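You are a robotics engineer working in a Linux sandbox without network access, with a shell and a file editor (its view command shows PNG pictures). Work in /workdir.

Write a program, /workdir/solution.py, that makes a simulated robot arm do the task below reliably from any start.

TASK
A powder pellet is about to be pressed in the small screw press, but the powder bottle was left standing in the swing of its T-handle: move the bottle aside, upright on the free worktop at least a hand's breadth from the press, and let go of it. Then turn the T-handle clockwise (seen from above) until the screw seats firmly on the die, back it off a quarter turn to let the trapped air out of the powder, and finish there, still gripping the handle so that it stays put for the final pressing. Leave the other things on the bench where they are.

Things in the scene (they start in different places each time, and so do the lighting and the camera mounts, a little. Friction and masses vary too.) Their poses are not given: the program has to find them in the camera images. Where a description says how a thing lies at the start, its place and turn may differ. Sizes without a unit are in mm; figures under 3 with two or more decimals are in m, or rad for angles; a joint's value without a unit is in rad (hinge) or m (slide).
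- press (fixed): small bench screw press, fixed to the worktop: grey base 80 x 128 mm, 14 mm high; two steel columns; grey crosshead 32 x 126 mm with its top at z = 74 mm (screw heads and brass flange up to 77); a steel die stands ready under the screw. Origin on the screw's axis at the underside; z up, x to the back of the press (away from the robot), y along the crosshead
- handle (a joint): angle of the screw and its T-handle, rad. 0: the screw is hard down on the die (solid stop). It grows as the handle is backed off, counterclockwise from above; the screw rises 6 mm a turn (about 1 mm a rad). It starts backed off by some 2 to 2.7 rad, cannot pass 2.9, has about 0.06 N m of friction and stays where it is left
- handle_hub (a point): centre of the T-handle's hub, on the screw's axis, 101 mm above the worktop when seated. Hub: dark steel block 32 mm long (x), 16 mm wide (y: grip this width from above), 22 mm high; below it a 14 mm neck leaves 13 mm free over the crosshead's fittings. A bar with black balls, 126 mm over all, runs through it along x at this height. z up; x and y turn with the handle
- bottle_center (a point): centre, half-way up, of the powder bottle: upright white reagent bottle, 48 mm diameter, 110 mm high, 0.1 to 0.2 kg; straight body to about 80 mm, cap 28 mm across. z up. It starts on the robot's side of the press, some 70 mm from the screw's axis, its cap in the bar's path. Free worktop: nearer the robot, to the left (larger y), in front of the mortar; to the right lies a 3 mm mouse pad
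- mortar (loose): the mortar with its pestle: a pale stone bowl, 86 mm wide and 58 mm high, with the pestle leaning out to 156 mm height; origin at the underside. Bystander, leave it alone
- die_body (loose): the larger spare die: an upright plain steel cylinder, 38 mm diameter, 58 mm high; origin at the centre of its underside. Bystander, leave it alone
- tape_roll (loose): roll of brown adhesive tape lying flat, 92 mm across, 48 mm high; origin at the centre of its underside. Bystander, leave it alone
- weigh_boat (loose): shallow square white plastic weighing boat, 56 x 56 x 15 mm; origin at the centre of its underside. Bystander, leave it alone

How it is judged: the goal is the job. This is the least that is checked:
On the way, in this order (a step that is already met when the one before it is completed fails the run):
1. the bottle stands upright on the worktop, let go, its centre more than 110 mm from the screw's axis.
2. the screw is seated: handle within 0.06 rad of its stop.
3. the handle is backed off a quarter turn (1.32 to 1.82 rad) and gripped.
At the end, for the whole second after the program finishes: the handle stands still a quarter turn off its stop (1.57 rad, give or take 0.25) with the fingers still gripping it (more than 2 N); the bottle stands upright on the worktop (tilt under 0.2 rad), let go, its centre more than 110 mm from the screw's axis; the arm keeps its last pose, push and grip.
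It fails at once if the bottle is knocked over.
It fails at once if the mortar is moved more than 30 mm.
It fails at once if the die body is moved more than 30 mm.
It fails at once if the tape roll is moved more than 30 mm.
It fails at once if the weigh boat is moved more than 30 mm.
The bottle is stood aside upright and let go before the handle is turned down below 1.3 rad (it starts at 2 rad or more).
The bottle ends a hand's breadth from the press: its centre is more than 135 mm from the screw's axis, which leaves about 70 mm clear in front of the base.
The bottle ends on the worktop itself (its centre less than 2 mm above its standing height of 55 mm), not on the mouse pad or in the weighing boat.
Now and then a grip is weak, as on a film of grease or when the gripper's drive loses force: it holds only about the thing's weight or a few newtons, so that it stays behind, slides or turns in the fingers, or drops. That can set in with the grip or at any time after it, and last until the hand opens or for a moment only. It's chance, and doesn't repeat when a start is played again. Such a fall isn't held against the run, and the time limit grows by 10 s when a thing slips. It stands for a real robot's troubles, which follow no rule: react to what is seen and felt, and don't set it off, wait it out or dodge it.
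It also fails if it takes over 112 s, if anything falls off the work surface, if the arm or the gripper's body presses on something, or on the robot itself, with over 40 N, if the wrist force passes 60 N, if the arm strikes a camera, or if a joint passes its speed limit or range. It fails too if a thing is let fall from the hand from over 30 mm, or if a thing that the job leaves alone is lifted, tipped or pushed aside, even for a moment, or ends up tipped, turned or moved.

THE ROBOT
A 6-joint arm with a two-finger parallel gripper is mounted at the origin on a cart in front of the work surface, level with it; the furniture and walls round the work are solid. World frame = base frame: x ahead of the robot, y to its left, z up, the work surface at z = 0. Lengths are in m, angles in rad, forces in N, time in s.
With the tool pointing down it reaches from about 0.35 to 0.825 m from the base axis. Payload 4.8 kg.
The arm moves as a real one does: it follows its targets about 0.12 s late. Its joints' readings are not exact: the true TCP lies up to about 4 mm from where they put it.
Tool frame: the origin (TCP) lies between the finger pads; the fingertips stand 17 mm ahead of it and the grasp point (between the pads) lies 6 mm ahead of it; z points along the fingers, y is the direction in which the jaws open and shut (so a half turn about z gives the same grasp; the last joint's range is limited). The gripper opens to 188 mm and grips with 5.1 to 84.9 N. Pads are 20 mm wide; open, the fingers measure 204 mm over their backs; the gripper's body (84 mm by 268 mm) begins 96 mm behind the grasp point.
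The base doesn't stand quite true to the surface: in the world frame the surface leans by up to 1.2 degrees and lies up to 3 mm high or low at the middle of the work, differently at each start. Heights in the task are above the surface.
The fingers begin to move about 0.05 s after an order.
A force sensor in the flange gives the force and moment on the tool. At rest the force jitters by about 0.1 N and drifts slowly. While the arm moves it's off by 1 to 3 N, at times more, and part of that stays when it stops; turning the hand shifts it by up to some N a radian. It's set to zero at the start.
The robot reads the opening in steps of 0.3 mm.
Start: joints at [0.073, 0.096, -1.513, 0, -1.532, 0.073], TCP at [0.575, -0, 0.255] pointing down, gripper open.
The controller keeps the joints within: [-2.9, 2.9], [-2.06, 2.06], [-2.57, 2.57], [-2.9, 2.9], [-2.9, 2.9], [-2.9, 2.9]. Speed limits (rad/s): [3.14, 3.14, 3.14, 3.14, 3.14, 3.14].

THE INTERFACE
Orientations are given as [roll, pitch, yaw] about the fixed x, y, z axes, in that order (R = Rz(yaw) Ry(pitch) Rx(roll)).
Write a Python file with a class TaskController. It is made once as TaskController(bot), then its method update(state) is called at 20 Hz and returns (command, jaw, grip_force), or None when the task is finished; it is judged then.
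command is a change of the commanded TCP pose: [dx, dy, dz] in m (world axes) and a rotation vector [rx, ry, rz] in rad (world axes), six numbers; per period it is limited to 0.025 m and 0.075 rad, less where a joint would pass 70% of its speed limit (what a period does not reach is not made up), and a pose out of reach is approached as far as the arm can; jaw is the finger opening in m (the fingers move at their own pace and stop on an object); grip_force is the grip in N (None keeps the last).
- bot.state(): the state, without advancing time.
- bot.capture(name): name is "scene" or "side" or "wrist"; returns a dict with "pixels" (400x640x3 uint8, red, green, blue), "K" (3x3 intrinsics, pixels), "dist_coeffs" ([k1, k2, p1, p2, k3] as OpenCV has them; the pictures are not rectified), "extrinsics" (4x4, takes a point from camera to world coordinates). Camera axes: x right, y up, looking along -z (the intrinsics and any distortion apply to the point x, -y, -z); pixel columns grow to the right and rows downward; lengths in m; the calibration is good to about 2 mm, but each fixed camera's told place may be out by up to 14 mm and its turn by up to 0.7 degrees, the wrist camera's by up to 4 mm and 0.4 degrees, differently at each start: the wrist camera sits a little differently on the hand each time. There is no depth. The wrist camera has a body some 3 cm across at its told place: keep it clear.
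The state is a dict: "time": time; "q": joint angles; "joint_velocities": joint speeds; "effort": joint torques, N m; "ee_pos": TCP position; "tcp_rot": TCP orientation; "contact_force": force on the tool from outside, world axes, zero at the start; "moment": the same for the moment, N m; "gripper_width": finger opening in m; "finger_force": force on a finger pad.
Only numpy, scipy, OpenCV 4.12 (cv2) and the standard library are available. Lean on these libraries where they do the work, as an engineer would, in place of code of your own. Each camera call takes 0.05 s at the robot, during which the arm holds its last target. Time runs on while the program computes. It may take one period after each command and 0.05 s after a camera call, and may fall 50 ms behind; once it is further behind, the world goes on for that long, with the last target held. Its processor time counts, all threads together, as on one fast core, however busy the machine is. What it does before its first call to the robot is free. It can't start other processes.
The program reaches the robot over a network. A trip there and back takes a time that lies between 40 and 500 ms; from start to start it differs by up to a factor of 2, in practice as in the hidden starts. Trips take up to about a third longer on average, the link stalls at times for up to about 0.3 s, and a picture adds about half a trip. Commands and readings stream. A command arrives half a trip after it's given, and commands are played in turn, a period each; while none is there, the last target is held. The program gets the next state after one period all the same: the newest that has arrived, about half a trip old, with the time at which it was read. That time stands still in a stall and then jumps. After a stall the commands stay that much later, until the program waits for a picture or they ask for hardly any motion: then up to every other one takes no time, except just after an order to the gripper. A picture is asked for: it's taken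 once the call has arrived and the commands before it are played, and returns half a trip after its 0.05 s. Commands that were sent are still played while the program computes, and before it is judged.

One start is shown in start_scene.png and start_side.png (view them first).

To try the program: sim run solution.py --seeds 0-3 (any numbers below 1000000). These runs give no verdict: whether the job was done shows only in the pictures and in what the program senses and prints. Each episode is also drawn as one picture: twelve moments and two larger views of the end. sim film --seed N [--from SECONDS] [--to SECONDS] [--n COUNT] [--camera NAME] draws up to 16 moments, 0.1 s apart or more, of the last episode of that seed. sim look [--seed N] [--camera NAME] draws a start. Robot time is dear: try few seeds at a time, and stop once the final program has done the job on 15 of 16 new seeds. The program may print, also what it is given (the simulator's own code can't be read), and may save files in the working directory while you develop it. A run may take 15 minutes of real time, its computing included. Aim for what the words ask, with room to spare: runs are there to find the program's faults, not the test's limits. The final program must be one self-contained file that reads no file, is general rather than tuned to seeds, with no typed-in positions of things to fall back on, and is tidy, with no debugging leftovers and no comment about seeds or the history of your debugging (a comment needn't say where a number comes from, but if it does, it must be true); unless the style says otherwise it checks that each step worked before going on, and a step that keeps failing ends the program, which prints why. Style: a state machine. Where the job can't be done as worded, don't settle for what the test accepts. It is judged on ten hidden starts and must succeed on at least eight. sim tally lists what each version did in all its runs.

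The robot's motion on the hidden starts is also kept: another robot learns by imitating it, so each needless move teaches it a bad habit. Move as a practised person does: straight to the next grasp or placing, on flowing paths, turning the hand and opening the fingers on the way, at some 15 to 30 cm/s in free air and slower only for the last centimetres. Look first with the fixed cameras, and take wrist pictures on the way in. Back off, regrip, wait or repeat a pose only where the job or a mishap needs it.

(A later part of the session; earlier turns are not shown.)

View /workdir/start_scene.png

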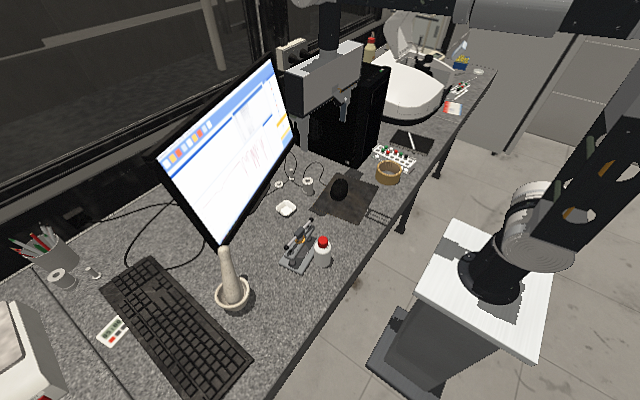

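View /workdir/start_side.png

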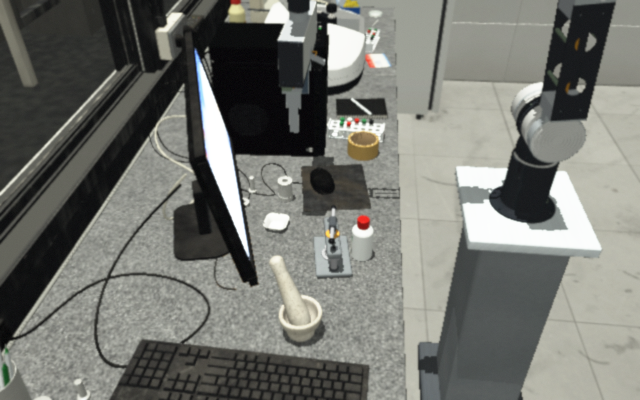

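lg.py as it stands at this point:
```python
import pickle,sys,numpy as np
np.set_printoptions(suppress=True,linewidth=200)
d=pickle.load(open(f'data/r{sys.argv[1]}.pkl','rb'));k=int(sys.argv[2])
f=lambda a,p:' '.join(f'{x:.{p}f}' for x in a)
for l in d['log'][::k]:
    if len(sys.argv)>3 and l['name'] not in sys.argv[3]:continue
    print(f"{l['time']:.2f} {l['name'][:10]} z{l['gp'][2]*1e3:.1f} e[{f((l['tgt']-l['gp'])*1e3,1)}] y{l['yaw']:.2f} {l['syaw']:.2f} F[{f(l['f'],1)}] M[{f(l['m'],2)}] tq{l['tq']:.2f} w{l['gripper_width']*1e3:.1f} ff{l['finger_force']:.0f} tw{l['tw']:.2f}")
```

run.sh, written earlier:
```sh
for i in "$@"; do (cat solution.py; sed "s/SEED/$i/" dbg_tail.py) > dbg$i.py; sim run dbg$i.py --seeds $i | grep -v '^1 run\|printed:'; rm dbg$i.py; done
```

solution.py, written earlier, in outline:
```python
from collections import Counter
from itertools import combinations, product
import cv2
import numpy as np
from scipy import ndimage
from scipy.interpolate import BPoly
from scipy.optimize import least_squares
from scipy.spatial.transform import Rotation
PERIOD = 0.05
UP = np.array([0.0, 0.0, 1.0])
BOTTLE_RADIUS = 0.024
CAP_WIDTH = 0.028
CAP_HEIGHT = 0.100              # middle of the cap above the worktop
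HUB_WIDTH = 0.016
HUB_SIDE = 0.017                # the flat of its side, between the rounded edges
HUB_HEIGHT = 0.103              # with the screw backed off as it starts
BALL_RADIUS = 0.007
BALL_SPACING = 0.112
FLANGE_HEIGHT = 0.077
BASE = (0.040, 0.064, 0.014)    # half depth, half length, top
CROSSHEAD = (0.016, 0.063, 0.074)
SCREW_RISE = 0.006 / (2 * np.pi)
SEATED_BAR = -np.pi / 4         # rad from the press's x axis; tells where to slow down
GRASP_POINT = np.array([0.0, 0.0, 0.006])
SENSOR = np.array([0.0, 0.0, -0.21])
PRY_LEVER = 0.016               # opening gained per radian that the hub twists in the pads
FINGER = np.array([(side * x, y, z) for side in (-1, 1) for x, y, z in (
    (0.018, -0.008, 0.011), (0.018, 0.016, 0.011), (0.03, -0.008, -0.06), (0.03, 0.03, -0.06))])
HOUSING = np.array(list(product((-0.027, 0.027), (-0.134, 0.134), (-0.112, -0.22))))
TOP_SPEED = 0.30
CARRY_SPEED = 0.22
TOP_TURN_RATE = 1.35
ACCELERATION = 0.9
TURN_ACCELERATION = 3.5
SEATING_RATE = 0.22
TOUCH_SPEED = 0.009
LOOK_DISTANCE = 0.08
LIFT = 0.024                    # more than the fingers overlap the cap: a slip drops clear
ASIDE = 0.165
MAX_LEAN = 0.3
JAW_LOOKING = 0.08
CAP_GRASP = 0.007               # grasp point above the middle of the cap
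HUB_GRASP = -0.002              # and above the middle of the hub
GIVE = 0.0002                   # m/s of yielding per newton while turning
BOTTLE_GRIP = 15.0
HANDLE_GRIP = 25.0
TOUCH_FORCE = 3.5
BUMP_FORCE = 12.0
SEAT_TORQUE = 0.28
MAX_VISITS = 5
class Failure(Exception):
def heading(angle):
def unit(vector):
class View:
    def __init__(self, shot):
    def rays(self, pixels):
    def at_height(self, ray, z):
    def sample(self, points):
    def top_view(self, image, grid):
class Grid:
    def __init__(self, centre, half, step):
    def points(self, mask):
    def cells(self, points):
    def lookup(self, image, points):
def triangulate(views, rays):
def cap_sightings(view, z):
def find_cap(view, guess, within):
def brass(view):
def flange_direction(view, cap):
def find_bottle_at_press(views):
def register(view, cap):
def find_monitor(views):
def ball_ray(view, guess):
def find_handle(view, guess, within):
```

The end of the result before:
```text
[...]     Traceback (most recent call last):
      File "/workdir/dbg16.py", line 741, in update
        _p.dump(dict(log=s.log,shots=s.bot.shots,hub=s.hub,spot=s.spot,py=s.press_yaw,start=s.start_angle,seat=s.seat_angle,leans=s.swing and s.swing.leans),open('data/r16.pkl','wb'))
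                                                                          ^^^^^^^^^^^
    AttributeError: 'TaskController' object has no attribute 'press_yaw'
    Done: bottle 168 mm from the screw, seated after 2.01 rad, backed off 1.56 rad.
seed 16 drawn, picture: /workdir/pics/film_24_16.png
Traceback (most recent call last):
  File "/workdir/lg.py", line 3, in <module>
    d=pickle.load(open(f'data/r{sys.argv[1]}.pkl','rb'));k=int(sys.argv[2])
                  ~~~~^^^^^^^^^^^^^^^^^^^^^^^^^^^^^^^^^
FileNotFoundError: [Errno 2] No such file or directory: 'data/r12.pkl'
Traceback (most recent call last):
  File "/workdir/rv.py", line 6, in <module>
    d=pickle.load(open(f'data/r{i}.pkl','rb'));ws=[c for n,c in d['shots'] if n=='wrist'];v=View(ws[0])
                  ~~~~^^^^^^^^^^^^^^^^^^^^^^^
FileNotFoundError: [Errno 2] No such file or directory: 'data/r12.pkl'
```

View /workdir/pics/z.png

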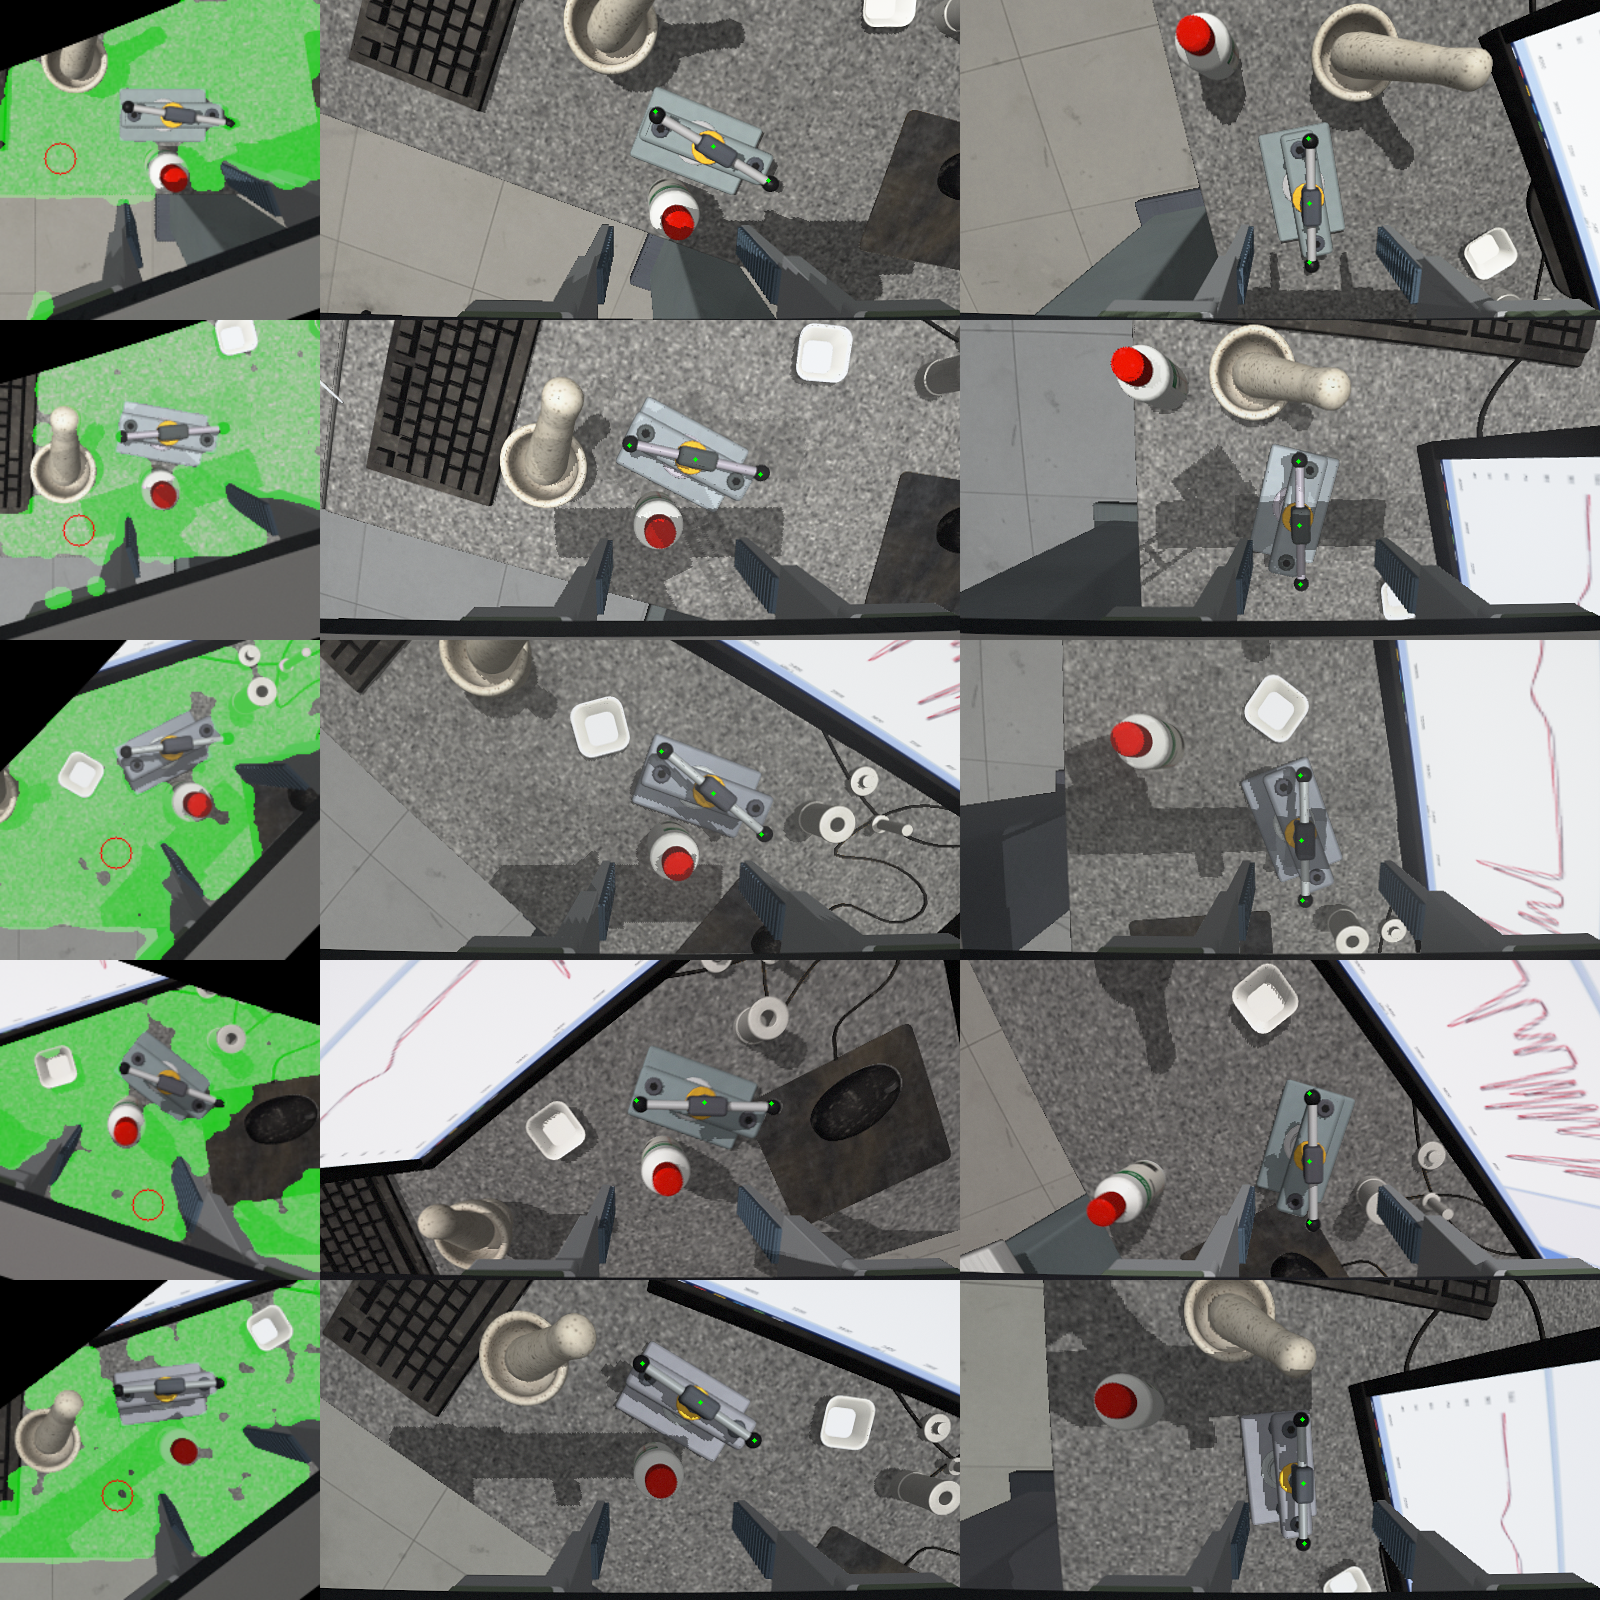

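```bash
cd /workdir; sed -i 's/s\.press_yaw/((s.expected_seat or 0)-SEATED_BAR)/g' dbg_tail.py; sed -n '/^_C=/,$p' fault.py > fault_tail.py; bash run.sh 12; python3 lg.py 12 2 | head -75 | tail -n +18; sim film --seed 12 --from 3.4 --to 6.4 --n 6 --camera wrist > /tmp/o; cp $(grep -o '/workdir.*png' /tmp/o) pics/z.png
```

View /workdir/pics/z.png

```text
seed 12: ran (24.46 s)
  peaks (forces smoothed over 0.04 s; joint_speed as a share of its limit): {'wrist_N': 17.34, 'joint_speed': 0.54}
    The bottle slipped out of the fingers.
    The bottle slipped out of the fingers.
    Done: bottle 165 mm from the screw, seated after 2.60 rad, backed off 1.56 rad.
    hub [0.4286 0.3742 0.1055] end-hub [-0.0004 -0.      0.001 ] spot [0.339 0.513 0.102] py 0.02 seat-py -0.761 lean 0.00
seed 12 drawn, picture: /workdir/pics/film_25_12.png
2.62 approach_b z211.1 e[-64.4 110.5 -24.0] y0.51 0.31 F[-1.6 1.5 0.7] M[0.03 0.00 0.01] tq0.01 w79.9 ff0 tw3.99
2.72 approach_b z206.8 e[-59.0 101.0 -22.3] y0.51 0.34 F[0.1 0.4 -0.6] M[0.06 -0.01 0.01] tq0.01 w79.9 ff0 tw3.99
2.81 approach_b z204.1 e[-53.4 91.3 -21.8] y0.51 0.37 F[-0.8 -0.7 -1.6] M[0.03 0.01 0.01] tq0.01 w79.9 ff0 tw3.99
2.92 approach_b z201.7 e[-44.5 75.6 -20.8] y0.51 0.41 F[-0.5 0.4 -0.2] M[0.02 0.02 0.00] tq0.00 w79.9 ff0 tw4.00
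3.01 approach_b z198.0 e[-35.9 61.6 -17.9] y0.51 0.43 F[-0.4 -0.9 -0.9] M[0.06 0.00 0.02] tq0.02 w79.9 ff0 tw4.00
3.12 reach_cap z183.9 e[-0.6 -1.2 -4.9] y0.51 0.52 F[0.0 0.0 0.0] M[0.06 0.01 0.01] tq0.00 w79.9 ff0 tw3.99
3.78 reach_cap z183.8 e[-2.0 -2.0 -12.1] y0.51 0.52 F[-0.9 0.2 -0.5] M[-0.03 -0.01 0.01] tq0.01 w79.9 ff0 tw3.99
3.89 reach_cap z183.8 e[-3.7 -2.7 -24.3] y0.51 0.52 F[-0.6 0.1 -0.5] M[-0.03 -0.01 0.00] tq0.00 w79.9 ff0 tw3.99
3.97 reach_cap z183.8 e[-5.0 -3.0 -39.2] y0.51 0.52 F[-1.0 0.2 -0.6] M[-0.03 -0.04 0.03] tq0.03 w79.9 ff0 tw3.99
4.08 reach_cap z183.8 e[-6.3 -2.6 -54.0] y0.51 0.51 F[-0.2 -0.0 -0.4] M[-0.11 -0.10 0.02] tq0.02 w79.0 ff0 tw3.93
4.17 reach_cap z183.8 e[-6.5 -3.2 -66.4] y0.51 0.51 F[-1.0 -0.0 -0.2] M[-0.06 -0.05 0.03] tq0.03 w65.2 ff0 tw3.07
4.28 reach_cap z177.4 e[-7.2 -3.8 -67.3] y0.51 0.51 F[-0.7 1.2 0.2] M[0.05 -0.08 0.01] tq0.01 w53.3 ff0 tw2.33
4.39 grip_cap z163.9 e[-4.8 -1.9 -54.9] y0.51 0.52 F[0.1 0.9 0.4] M[-0.01 0.02 -0.00] tq-0.00 w52.0 ff0 tw2.25
4.49 grip_cap z148.8 e[-2.7 -0.4 -39.8] y0.51 0.52 F[-1.1 -0.0 -0.0] M[-0.03 -0.01 0.02] tq0.02 w52.0 ff0 tw2.24
4.58 grip_cap z136.0 e[-1.5 0.3 -26.9] y0.51 0.52 F[-0.4 -0.2 -0.2] M[-0.02 -0.02 0.02] tq0.02 w52.0 ff0 tw2.24
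4.68 grip_cap z123.6 e[-1.0 0.3 -14.5] y0.51 0.52 F[-0.2 0.7 -0.2] M[0.02 -0.01 0.00] tq0.00 w52.0 ff0 tw2.24
4.79 grip_cap z115.5 e[-0.9 0.2 -6.4] y0.51 0.52 F[-0.6 0.2 -0.5] M[-0.01 -0.01 0.01] tq0.01 w51.7 ff0 tw2.22
4.89 grip_cap z113.5 e[-1.2 -0.3 -4.5] y0.51 0.52 F[-0.9 0.0 -0.2] M[0.01 -0.04 0.04] tq0.04 w35.3 ff0 tw1.20
4.98 carry_bott z113.6 e[-1.3 -0.5 -1.3] y0.51 0.52 F[0.0 -0.4 2.9] M[-0.02 0.03 0.01] tq0.01 w24.1 ff13 tw0.50
5.08 approach_b z114.6 e[-1.4 -0.4 1.6] y0.51 0.52 F[0.9 -0.5 1.2] M[-0.03 0.04 0.00] tq0.00 w21.5 ff14 tw0.34
5.18 approach_b z114.6 e[-1.4 -0.4 11.5] y0.51 0.52 F[0.7 -0.0 1.3] M[-0.06 -0.01 0.01] tq0.01 w21.2 ff14 tw0.32
5.28 approach_b z114.7 e[-1.4 -0.4 25.1] y0.51 0.52 F[0.9 -0.2 1.2] M[-0.03 0.01 0.00] tq0.00 w21.2 ff14 tw0.32
5.39 approach_b z114.6 e[-1.3 -0.4 40.0] y0.51 0.52 F[0.6 -0.0 1.4] M[-0.04 0.00 0.02] tq0.02 w21.2 ff14 tw0.32
5.49 approach_b z114.5 e[-1.0 -0.0 53.8] y0.51 0.52 F[3.2 0.9 -5.1] M[0.33 -0.55 0.01] tq0.00 w26.6 ff5 tw0.66
5.59 approach_b z114.7 e[0.8 1.3 63.6] y0.51 0.52 F[3.6 1.8 -18.0] M[0.39 -0.50 -0.00] tq-0.01 w47.5 ff0 tw1.96
5.66 approach_b z119.5 e[2.4 2.6 62.5] y0.51 0.52 F[2.6 1.9 -18.3] M[0.38 -0.44 0.00] tq-0.00 w63.2 ff0 tw2.94
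6.92 reach_cap z185.8 e[-1.2 -0.8 -7.8] y0.51 0.52 F[0.4 0.9 0.1] M[-0.01 -0.01 0.01] tq0.00 w79.9 ff0 tw3.99
7.02 reach_cap z185.8 e[-1.0 -1.5 -18.2] y0.51 0.52 F[0.4 1.0 0.3] M[-0.02 0.01 -0.01] tq-0.01 w79.9 ff0 tw3.99
7.12 reach_cap z185.8 e[-0.8 -2.0 -32.5] y0.51 0.52 F[0.7 0.5 0.2] M[-0.01 0.01 -0.01] tq-0.02 w79.9 ff0 tw3.99
7.19 reach_cap z185.8 e[-0.7 -2.4 -48.0] y0.51 0.52 F[0.6 0.6 0.3] M[-0.02 0.00 -0.01] tq-0.01 w79.9 ff0 tw3.99
7.31 reach_cap z185.8 e[-0.7 -2.5 -62.3] y0.51 0.52 F[0.2 0.7 0.2] M[-0.01 0.00 0.00] tq0.00 w70.3 ff0 tw3.39
7.42 reach_cap z183.7 e[-2.4 -4.0 -70.6] y0.51 0.52 F[0.6 -0.0 2.2] M[0.03 -0.03 0.02] tq0.02 w54.2 ff0 tw2.39
7.52 reach_cap z173.9 e[-2.7 -3.8 -64.8] y0.51 0.52 F[0.5 1.0 2.3] M[-0.01 0.01 0.01] tq0.01 w52.3 ff0 tw2.27
7.62 grip_cap z158.2 e[-1.9 -2.2 -49.2] y0.51 0.52 F[-0.8 0.5 2.0] M[0.03 -0.02 0.03] tq0.03 w52.0 ff0 tw2.25
7.71 grip_cap z143.1 e[-1.2 -0.9 -34.0] y0.51 0.52 F[-0.0 0.5 1.1] M[0.01 -0.02 0.02] tq0.02 w52.0 ff0 tw2.25
7.82 grip_cap z129.1 e[-1.0 -0.4 -20.0] y0.51 0.52 F[0.2 1.3 0.2] M[-0.01 -0.01 0.01] tq0.01 w52.0 ff0 tw2.25
7.91 grip_cap z120.0 e[-1.0 -0.4 -10.9] y0.51 0.52 F[-0.1 0.5 0.1] M[0.02 -0.02 0.01] tq0.01 w52.0 ff0 tw2.25
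8.00 grip_cap z114.8 e[-1.0 -0.3 -5.7] y0.51 0.52 F[-0.1 0.4 0.2] M[0.01 -0.00 0.01] tq0.01 w49.1 ff0 tw2.06
8.11 grip_cap z113.5 e[-1.2 -0.6 -4.4] y0.51 0.52 F[-0.2 0.6 0.5] M[0.01 -0.01 0.01] tq0.01 w27.6 ff0 tw0.72
8.22 carry_bott z114.4 e[-1.8 -1.0 -2.1] y0.51 0.52 F[-0.5 -0.5 11.4] M[-0.48 0.25 -0.01] tq-0.01 w22.5 ff13 tw0.40
8.30 carry_bott z114.5 e[-1.8 -1.0 7.0] y0.51 0.52 F[-1.8 -1.2 14.0] M[-0.48 0.35 0.01] tq0.01 w22.1 ff14 tw0.38
8.41 carry_bott z114.5 e[-2.8 6.0 17.0] y0.51 0.52 F[-2.4 -1.8 14.5] M[-0.58 0.43 0.01] tq0.01 w22.1 ff14 tw0.38
8.52 carry_bott z114.5 e[-5.5 23.2 18.1] y0.51 0.52 F[-1.6 -1.3 13.9] M[-0.54 0.42 -0.00] tq-0.00 w22.1 ff14 tw0.38
8.60 carry_bott z114.5 e[-8.4 43.0 18.4] y0.51 0.52 F[-2.0 -1.4 14.2] M[-0.57 0.42 0.00] tq0.00 w22.1 ff14 tw0.38
8.72 approach_b z114.6 e[-9.6 53.9 19.2] y0.51 0.52 F[0.0 0.0 0.0] M[0.00 0.00 0.00] tq0.00 w21.8 ff11 tw0.36
8.81 approach_b z119.0 e[-9.0 53.8 21.7] y0.51 0.52 F[0.2 0.1 -7.1] M[0.02 0.06 0.01] tq0.01 w5.8 ff0 tw-0.64
8.92 approach_b z129.5 e[-8.0 46.4 22.7] y0.51 0.52 F[-0.7 -2.6 -4.7] M[-0.06 0.13 -0.01] tq-0.01 w0.6 ff0 tw-0.97
9.01 approach_b z135.1 e[-5.9 24.8 30.1] y0.51 0.52 F[-0.5 -2.2 -6.3] M[0.00 0.10 0.01] tq0.01 w0.3 ff0 tw-0.98
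9.12 approach_b z136.3 e[-0.7 -7.5 38.9] y0.51 0.52 F[-0.3 -0.2 -6.8] M[0.10 0.19 -0.01] tq-0.01 w0.3 ff0 tw-0.98
9.21 approach_b z137.5 e[4.5 -35.0 42.7] y0.51 0.52 F[-0.1 0.6 -7.1] M[0.18 0.10 0.00] tq-0.00 w13.8 ff0 tw-0.14
9.32 approach_b z143.5 e[7.9 -47.6 38.3] y0.51 0.52 F[-0.1 -0.6 -5.7] M[0.03 0.10 0.01] tq0.01 w38.5 ff0 tw1.40
9.42 approach_b z151.6 e[8.1 -50.6 30.5] y0.51 0.52 F[-0.9 0.1 -7.9] M[0.03 0.13 -0.01] tq-0.01 w62.6 ff0 tw2.91
9.50 reach_cap z185.9 e[-1.2 -0.5 -4.9] y0.51 0.52 F[0.0 0.0 0.0] M[0.11 0.02 -0.01] tq0.00 w76.7 ff0 tw3.99
10.72 reach_cap z185.9 e[-1.6 -0.7 -12.4] y0.51 0.52 F[-0.1 -0.7 0.2] M[0.01 0.00 -0.00] tq-0.00 w79.9 ff0 tw3.99
10.82 reach_cap z185.9 e[-2.0 -0.9 -25.1] y0.51 0.52 F[-0.1 -0.5 0.7] M[0.01 -0.01 0.01] tq0.01 w79.9 ff0 tw3.99
10.92 reach_cap z185.9 e[-2.3 -1.0 -40.3] y0.51 0.52 F[-0.5 -0.9 0.3] M[0.02 -0.02 0.01] tq0.01 w79.9 ff0 tw3.99
11.02 reach_cap z185.9 e[-2.6 -1.0 -55.6] y0.51 0.52 F[-0.6 -0.8 0.8] M[0.03 -0.02 0.01] tq0.02 w79.0 ff0 tw3.93
11.10 reach_cap z184.8 e[-2.7 -1.1 -67.1] y0.51 0.52 F[-0.5 -0.4 1.1] M[0.04 -0.01 0.02] tq0.02 w65.2 ff0 tw3.07
```

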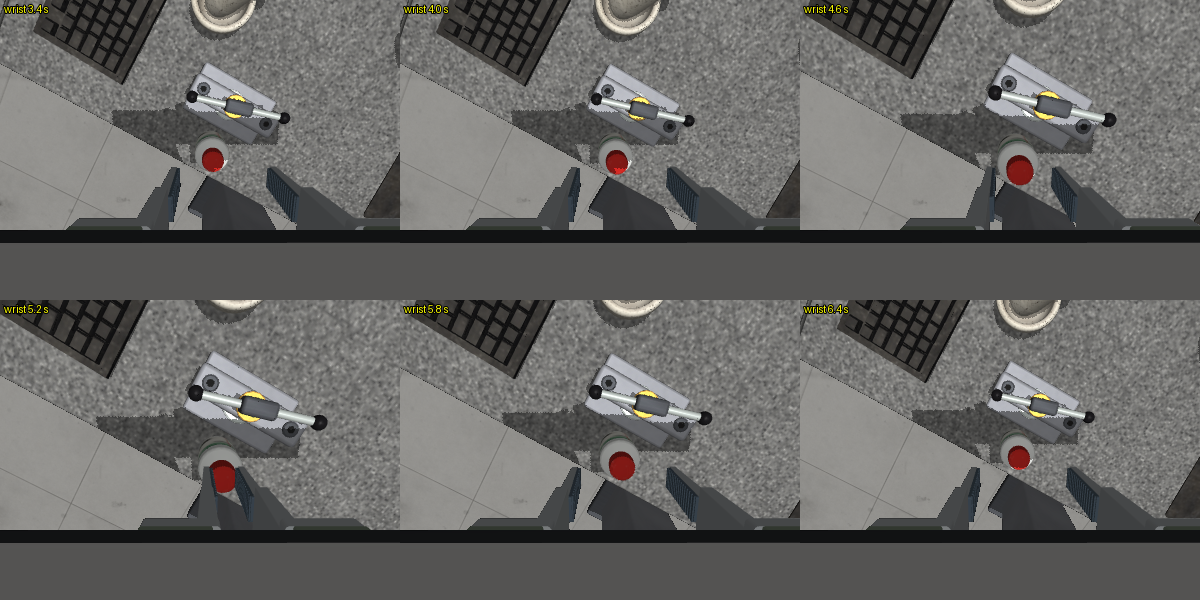

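```bash
cd /workdir; python3 lg.py 12 3 carry_bottle | tail -n 18|head -8; for c in side wrist; do sim film --seed 12 --from 5.4 --to 12.2 --n 2 --camera $c > /tmp/o; cp $(grep -o '/workdir.*png' /tmp/o) pics/f_$c.png; done; python3 -c "
import cv2,numpy as np
a=cv2.imread('pics/f_side.png');b=cv2.imread('pics/f_wrist.png');h,w=a.shape[:2];w//=2
c=lambda im,k,x,y,s:cv2.resize(im[int(y*h):int(y*h+s*h),k*w+int(x*w):k*w+int(x*w+s*h)],(700,700),interpolation=cv2.INTER_CUBIC)
cv2.imwrite('pics/z.png',np.vstack([np.hstack([c(a,k,.5,.55,.3) for k in(0,1)]),np.hstack([c(b,k,.38,.3,.55) for k in(0,1)])]))
from solution import *
import pickle
for i in (6,37,2,4,9,11,63,12):
  d=pickle.load(open(f'data/r{i}.pkl','rb'));vs=[View(c) for n,c in d['shots'] if n=='wrist'];vs=[vs[0],vs[-1]]
  hs=[find_handle(v,d['hub'],.05)[0] for v in vs];l=[l for l in d['log'] if l['name']=='carry_bottle'][4]
  print(i,np.round([hs[0][2],hs[1][2],triangulate(vs,[unit(h-v.origin) for h,v in zip(hs,vs)])[0][2],l['gp'][2]-hs[0][2],l['gripper_width']],4),l['f'].round(1),vs[0].K[0,0].round(1),vs[0].distortion[0].round(3))
"
```

View /workdir/pics/z.png

```text
8.47 carry_bott z114.5 e[-4.1 14.2 17.8] y0.51 0.52 F[-1.9 -1.7 14.2] M[-0.57 0.43 0.00] tq0.00 w22.1 ff14 tw0.38
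8.60 carry_bott z114.5 e[-8.4 43.0 18.4] y0.51 0.52 F[-2.0 -1.4 14.2] M[-0.57 0.42 0.00] tq0.00 w22.1 ff14 tw0.38
11.97 carry_bott z113.3 e[-1.9 -0.2 -1.0] y0.51 0.52 F[-0.1 -0.0 1.7] M[-0.00 -0.01 0.00] tq0.00 w24.7 ff15 tw0.54
12.12 carry_bott z113.3 e[-1.8 0.5 14.6] y0.51 0.52 F[-0.4 -0.2 1.8] M[-0.04 -0.02 -0.01] tq-0.01 w24.7 ff15 tw0.54
12.27 carry_bott z113.2 e[-5.3 23.6 19.4] y0.51 0.52 F[0.2 -1.0 2.2] M[-0.07 -0.05 -0.01] tq-0.01 w24.7 ff15 tw0.54
12.43 carry_bott z113.2 e[-9.8 53.9 19.7] y0.51 0.52 F[0.5 -0.8 1.7] M[-0.04 -0.11 -0.00] tq-0.00 w24.7 ff15 tw0.54
12.57 carry_bott z117.8 e[-13.0 87.7 14.9] y0.51 0.52 F[0.1 -0.4 -2.6] M[-0.05 -0.09 0.02] tq0.02 w24.7 ff15 tw0.54
12.71 carry_bott z134.0 e[-17.1 105.0 -2.1] y0.51 0.52 F[0.2 -0.6 0.7] M[-0.02 -0.09 0.02] tq0.02 w24.7 ff15 tw0.54
6 [0.1096 0.1096 0.1161 0.0066 0.026 ] [-1.   1.4  2.4] 330.8 -0.039
37 [0.1    0.099  0.1014 0.0099 0.026 ] [-0.8  0.4  4.7] 330.8 -0.039
2 [0.1045 0.1043 0.1523 0.008  0.026 ] [-0.5  0.5  5.6] 330.8 -0.039
4 [0.1036 0.104  0.0937 0.0108 0.026 ] [-0.1  1.1  0.6] 330.8 -0.039
9 [0.1023 0.1023 0.1259 0.0083 0.026 ] [-0.9  0.1  1.7] 330.8 -0.039
11 [0.1011 0.1046 0.135  0.0047 0.026 ] [0.6 0.3 3.9] 330.8 -0.039
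63 [0.1051 0.1041 0.1033 0.0109 0.026 ] [-1.2  0.3  1.4] 330.8 -0.039
12 [0.105  0.1056 0.0903 0.0095 0.0221] [-2.2 -1.6 13.8] 330.8 -0.039
```

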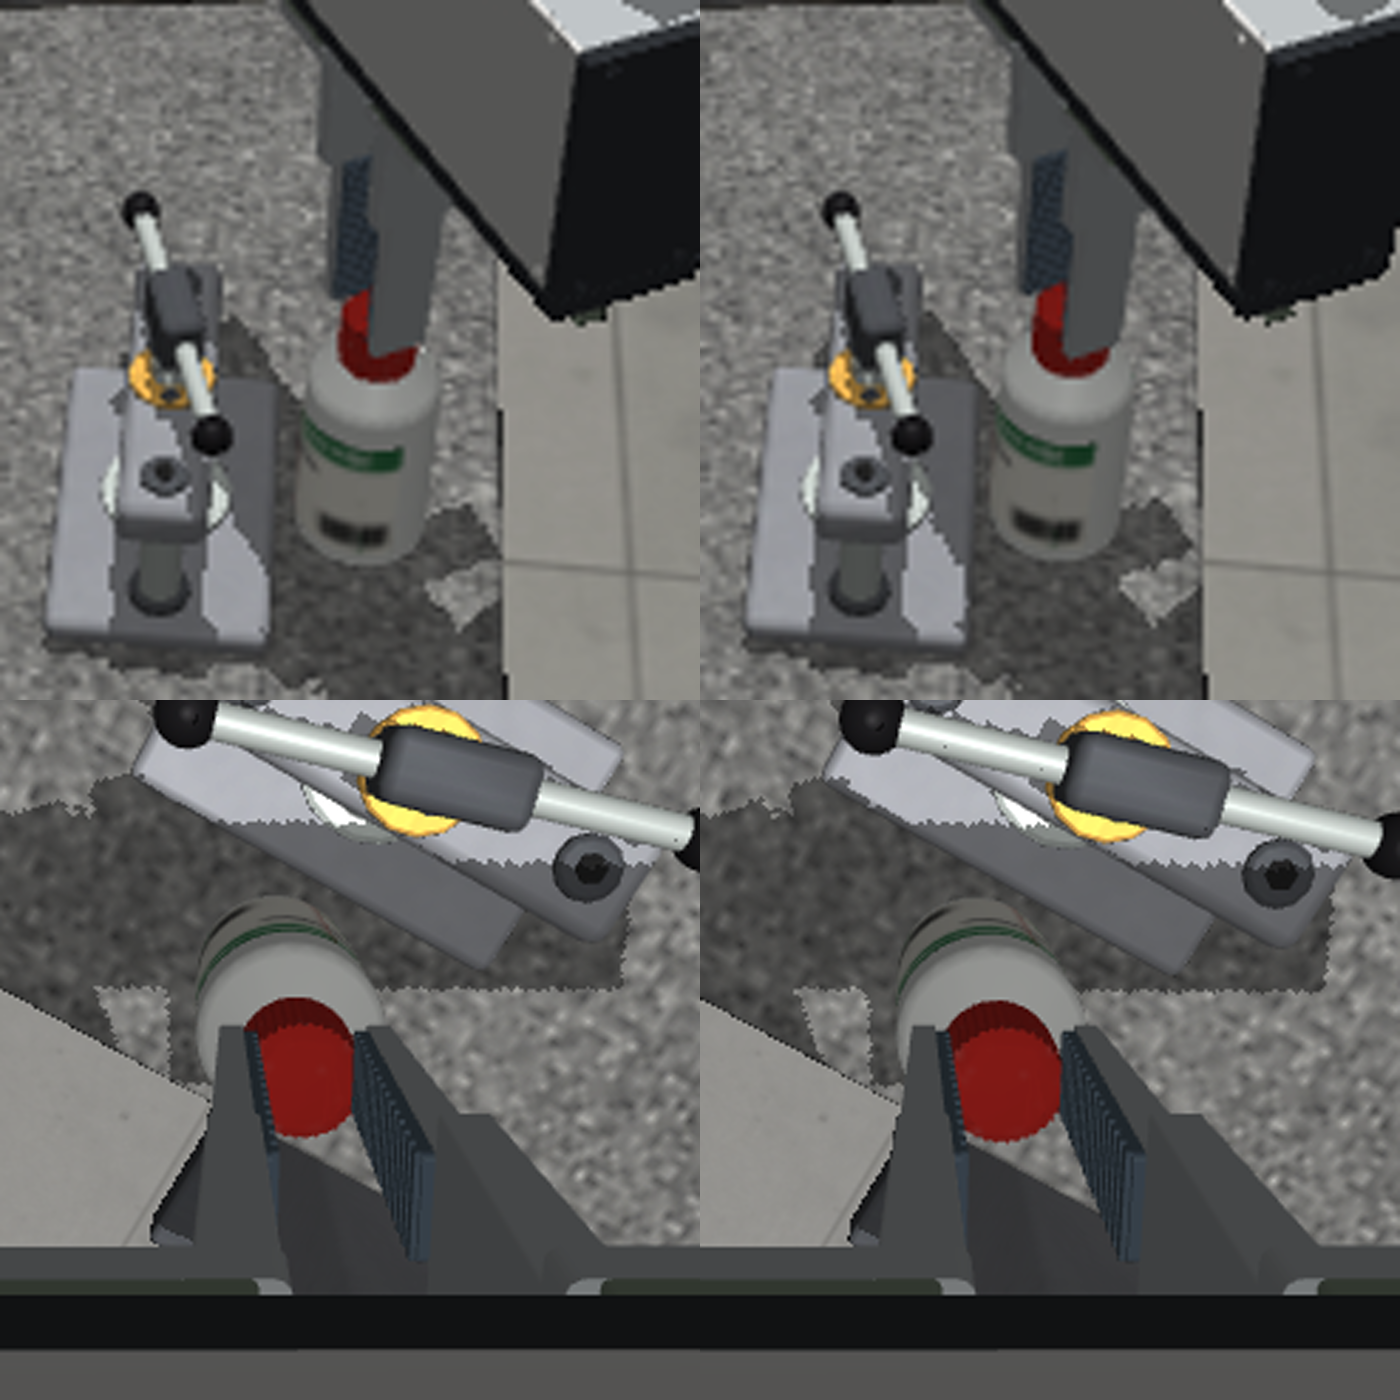

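```bash
cd /workdir; python3 -c "
import pickle,numpy as np
for i in (6,37,2,4,9,11,63,12):
  L=pickle.load(open(f'data/r{i}.pkl','rb'))['log'];k=[j for j,l in enumerate(L) if l['name'] in('reach_cap','grasp_bottle')][0];m=[j for j,l in enumerate(L) if l['name']=='carry_bottle'][0];h=[j for j,l in enumerate(L) if l['name']=='seat_screw'][0]
  print(i,[round(float(L[k+j]['gp'][2]-L[k-1]['tgt'][2])*1e3,1) for j in(0,1,3,5,7)],((L[m-2]['gp']-L[m-2]['tgt'])*1e3).round(1),((L[h-2]['gp']-L[h-2]['tgt'])*1e3).round(1))
"
```

```text
6 [2.0, 1.4, 0.8, 0.5, 0.4] [ 1.8 -2.1  1.6] [ 0.8 -1.   2.3]
37 [3.8, 3.5, 3.3, 3.2, 3.1] [1.2 0.4 4.5] [ 0.8 -0.3  4.2]
2 [3.7, 3.3, 3.1, 3.0, 3.0] [-1.1 -3.8  5.3] [-1.4 -4.   4.6]
4 [6.5, 6.5, 6.5, 6.5, 6.5] [ 3.6 -0.7  7.3] [ 3.9 -1.   7.3]
9 [5.3, 4.6, 4.2, 4.0, 3.9] [ 4.3 -1.4  4.5] [ 3.9 -0.5  4.6]
11 [2.5, 1.7, 1.0, 0.7, 0.4] [-0.6 -0.6  1.7] [-1.  -0.2  1.6]
63 [6.6, 6.5, 6.5, 6.5, 6.5] [ 3.8 -1.2  7.4] [ 2.9 -0.5  7.5]
12 [3.9, 3.8, 3.8, 3.8, 3.8] [1. 0. 5.] [ 1.5 -0.1  5.1]
```

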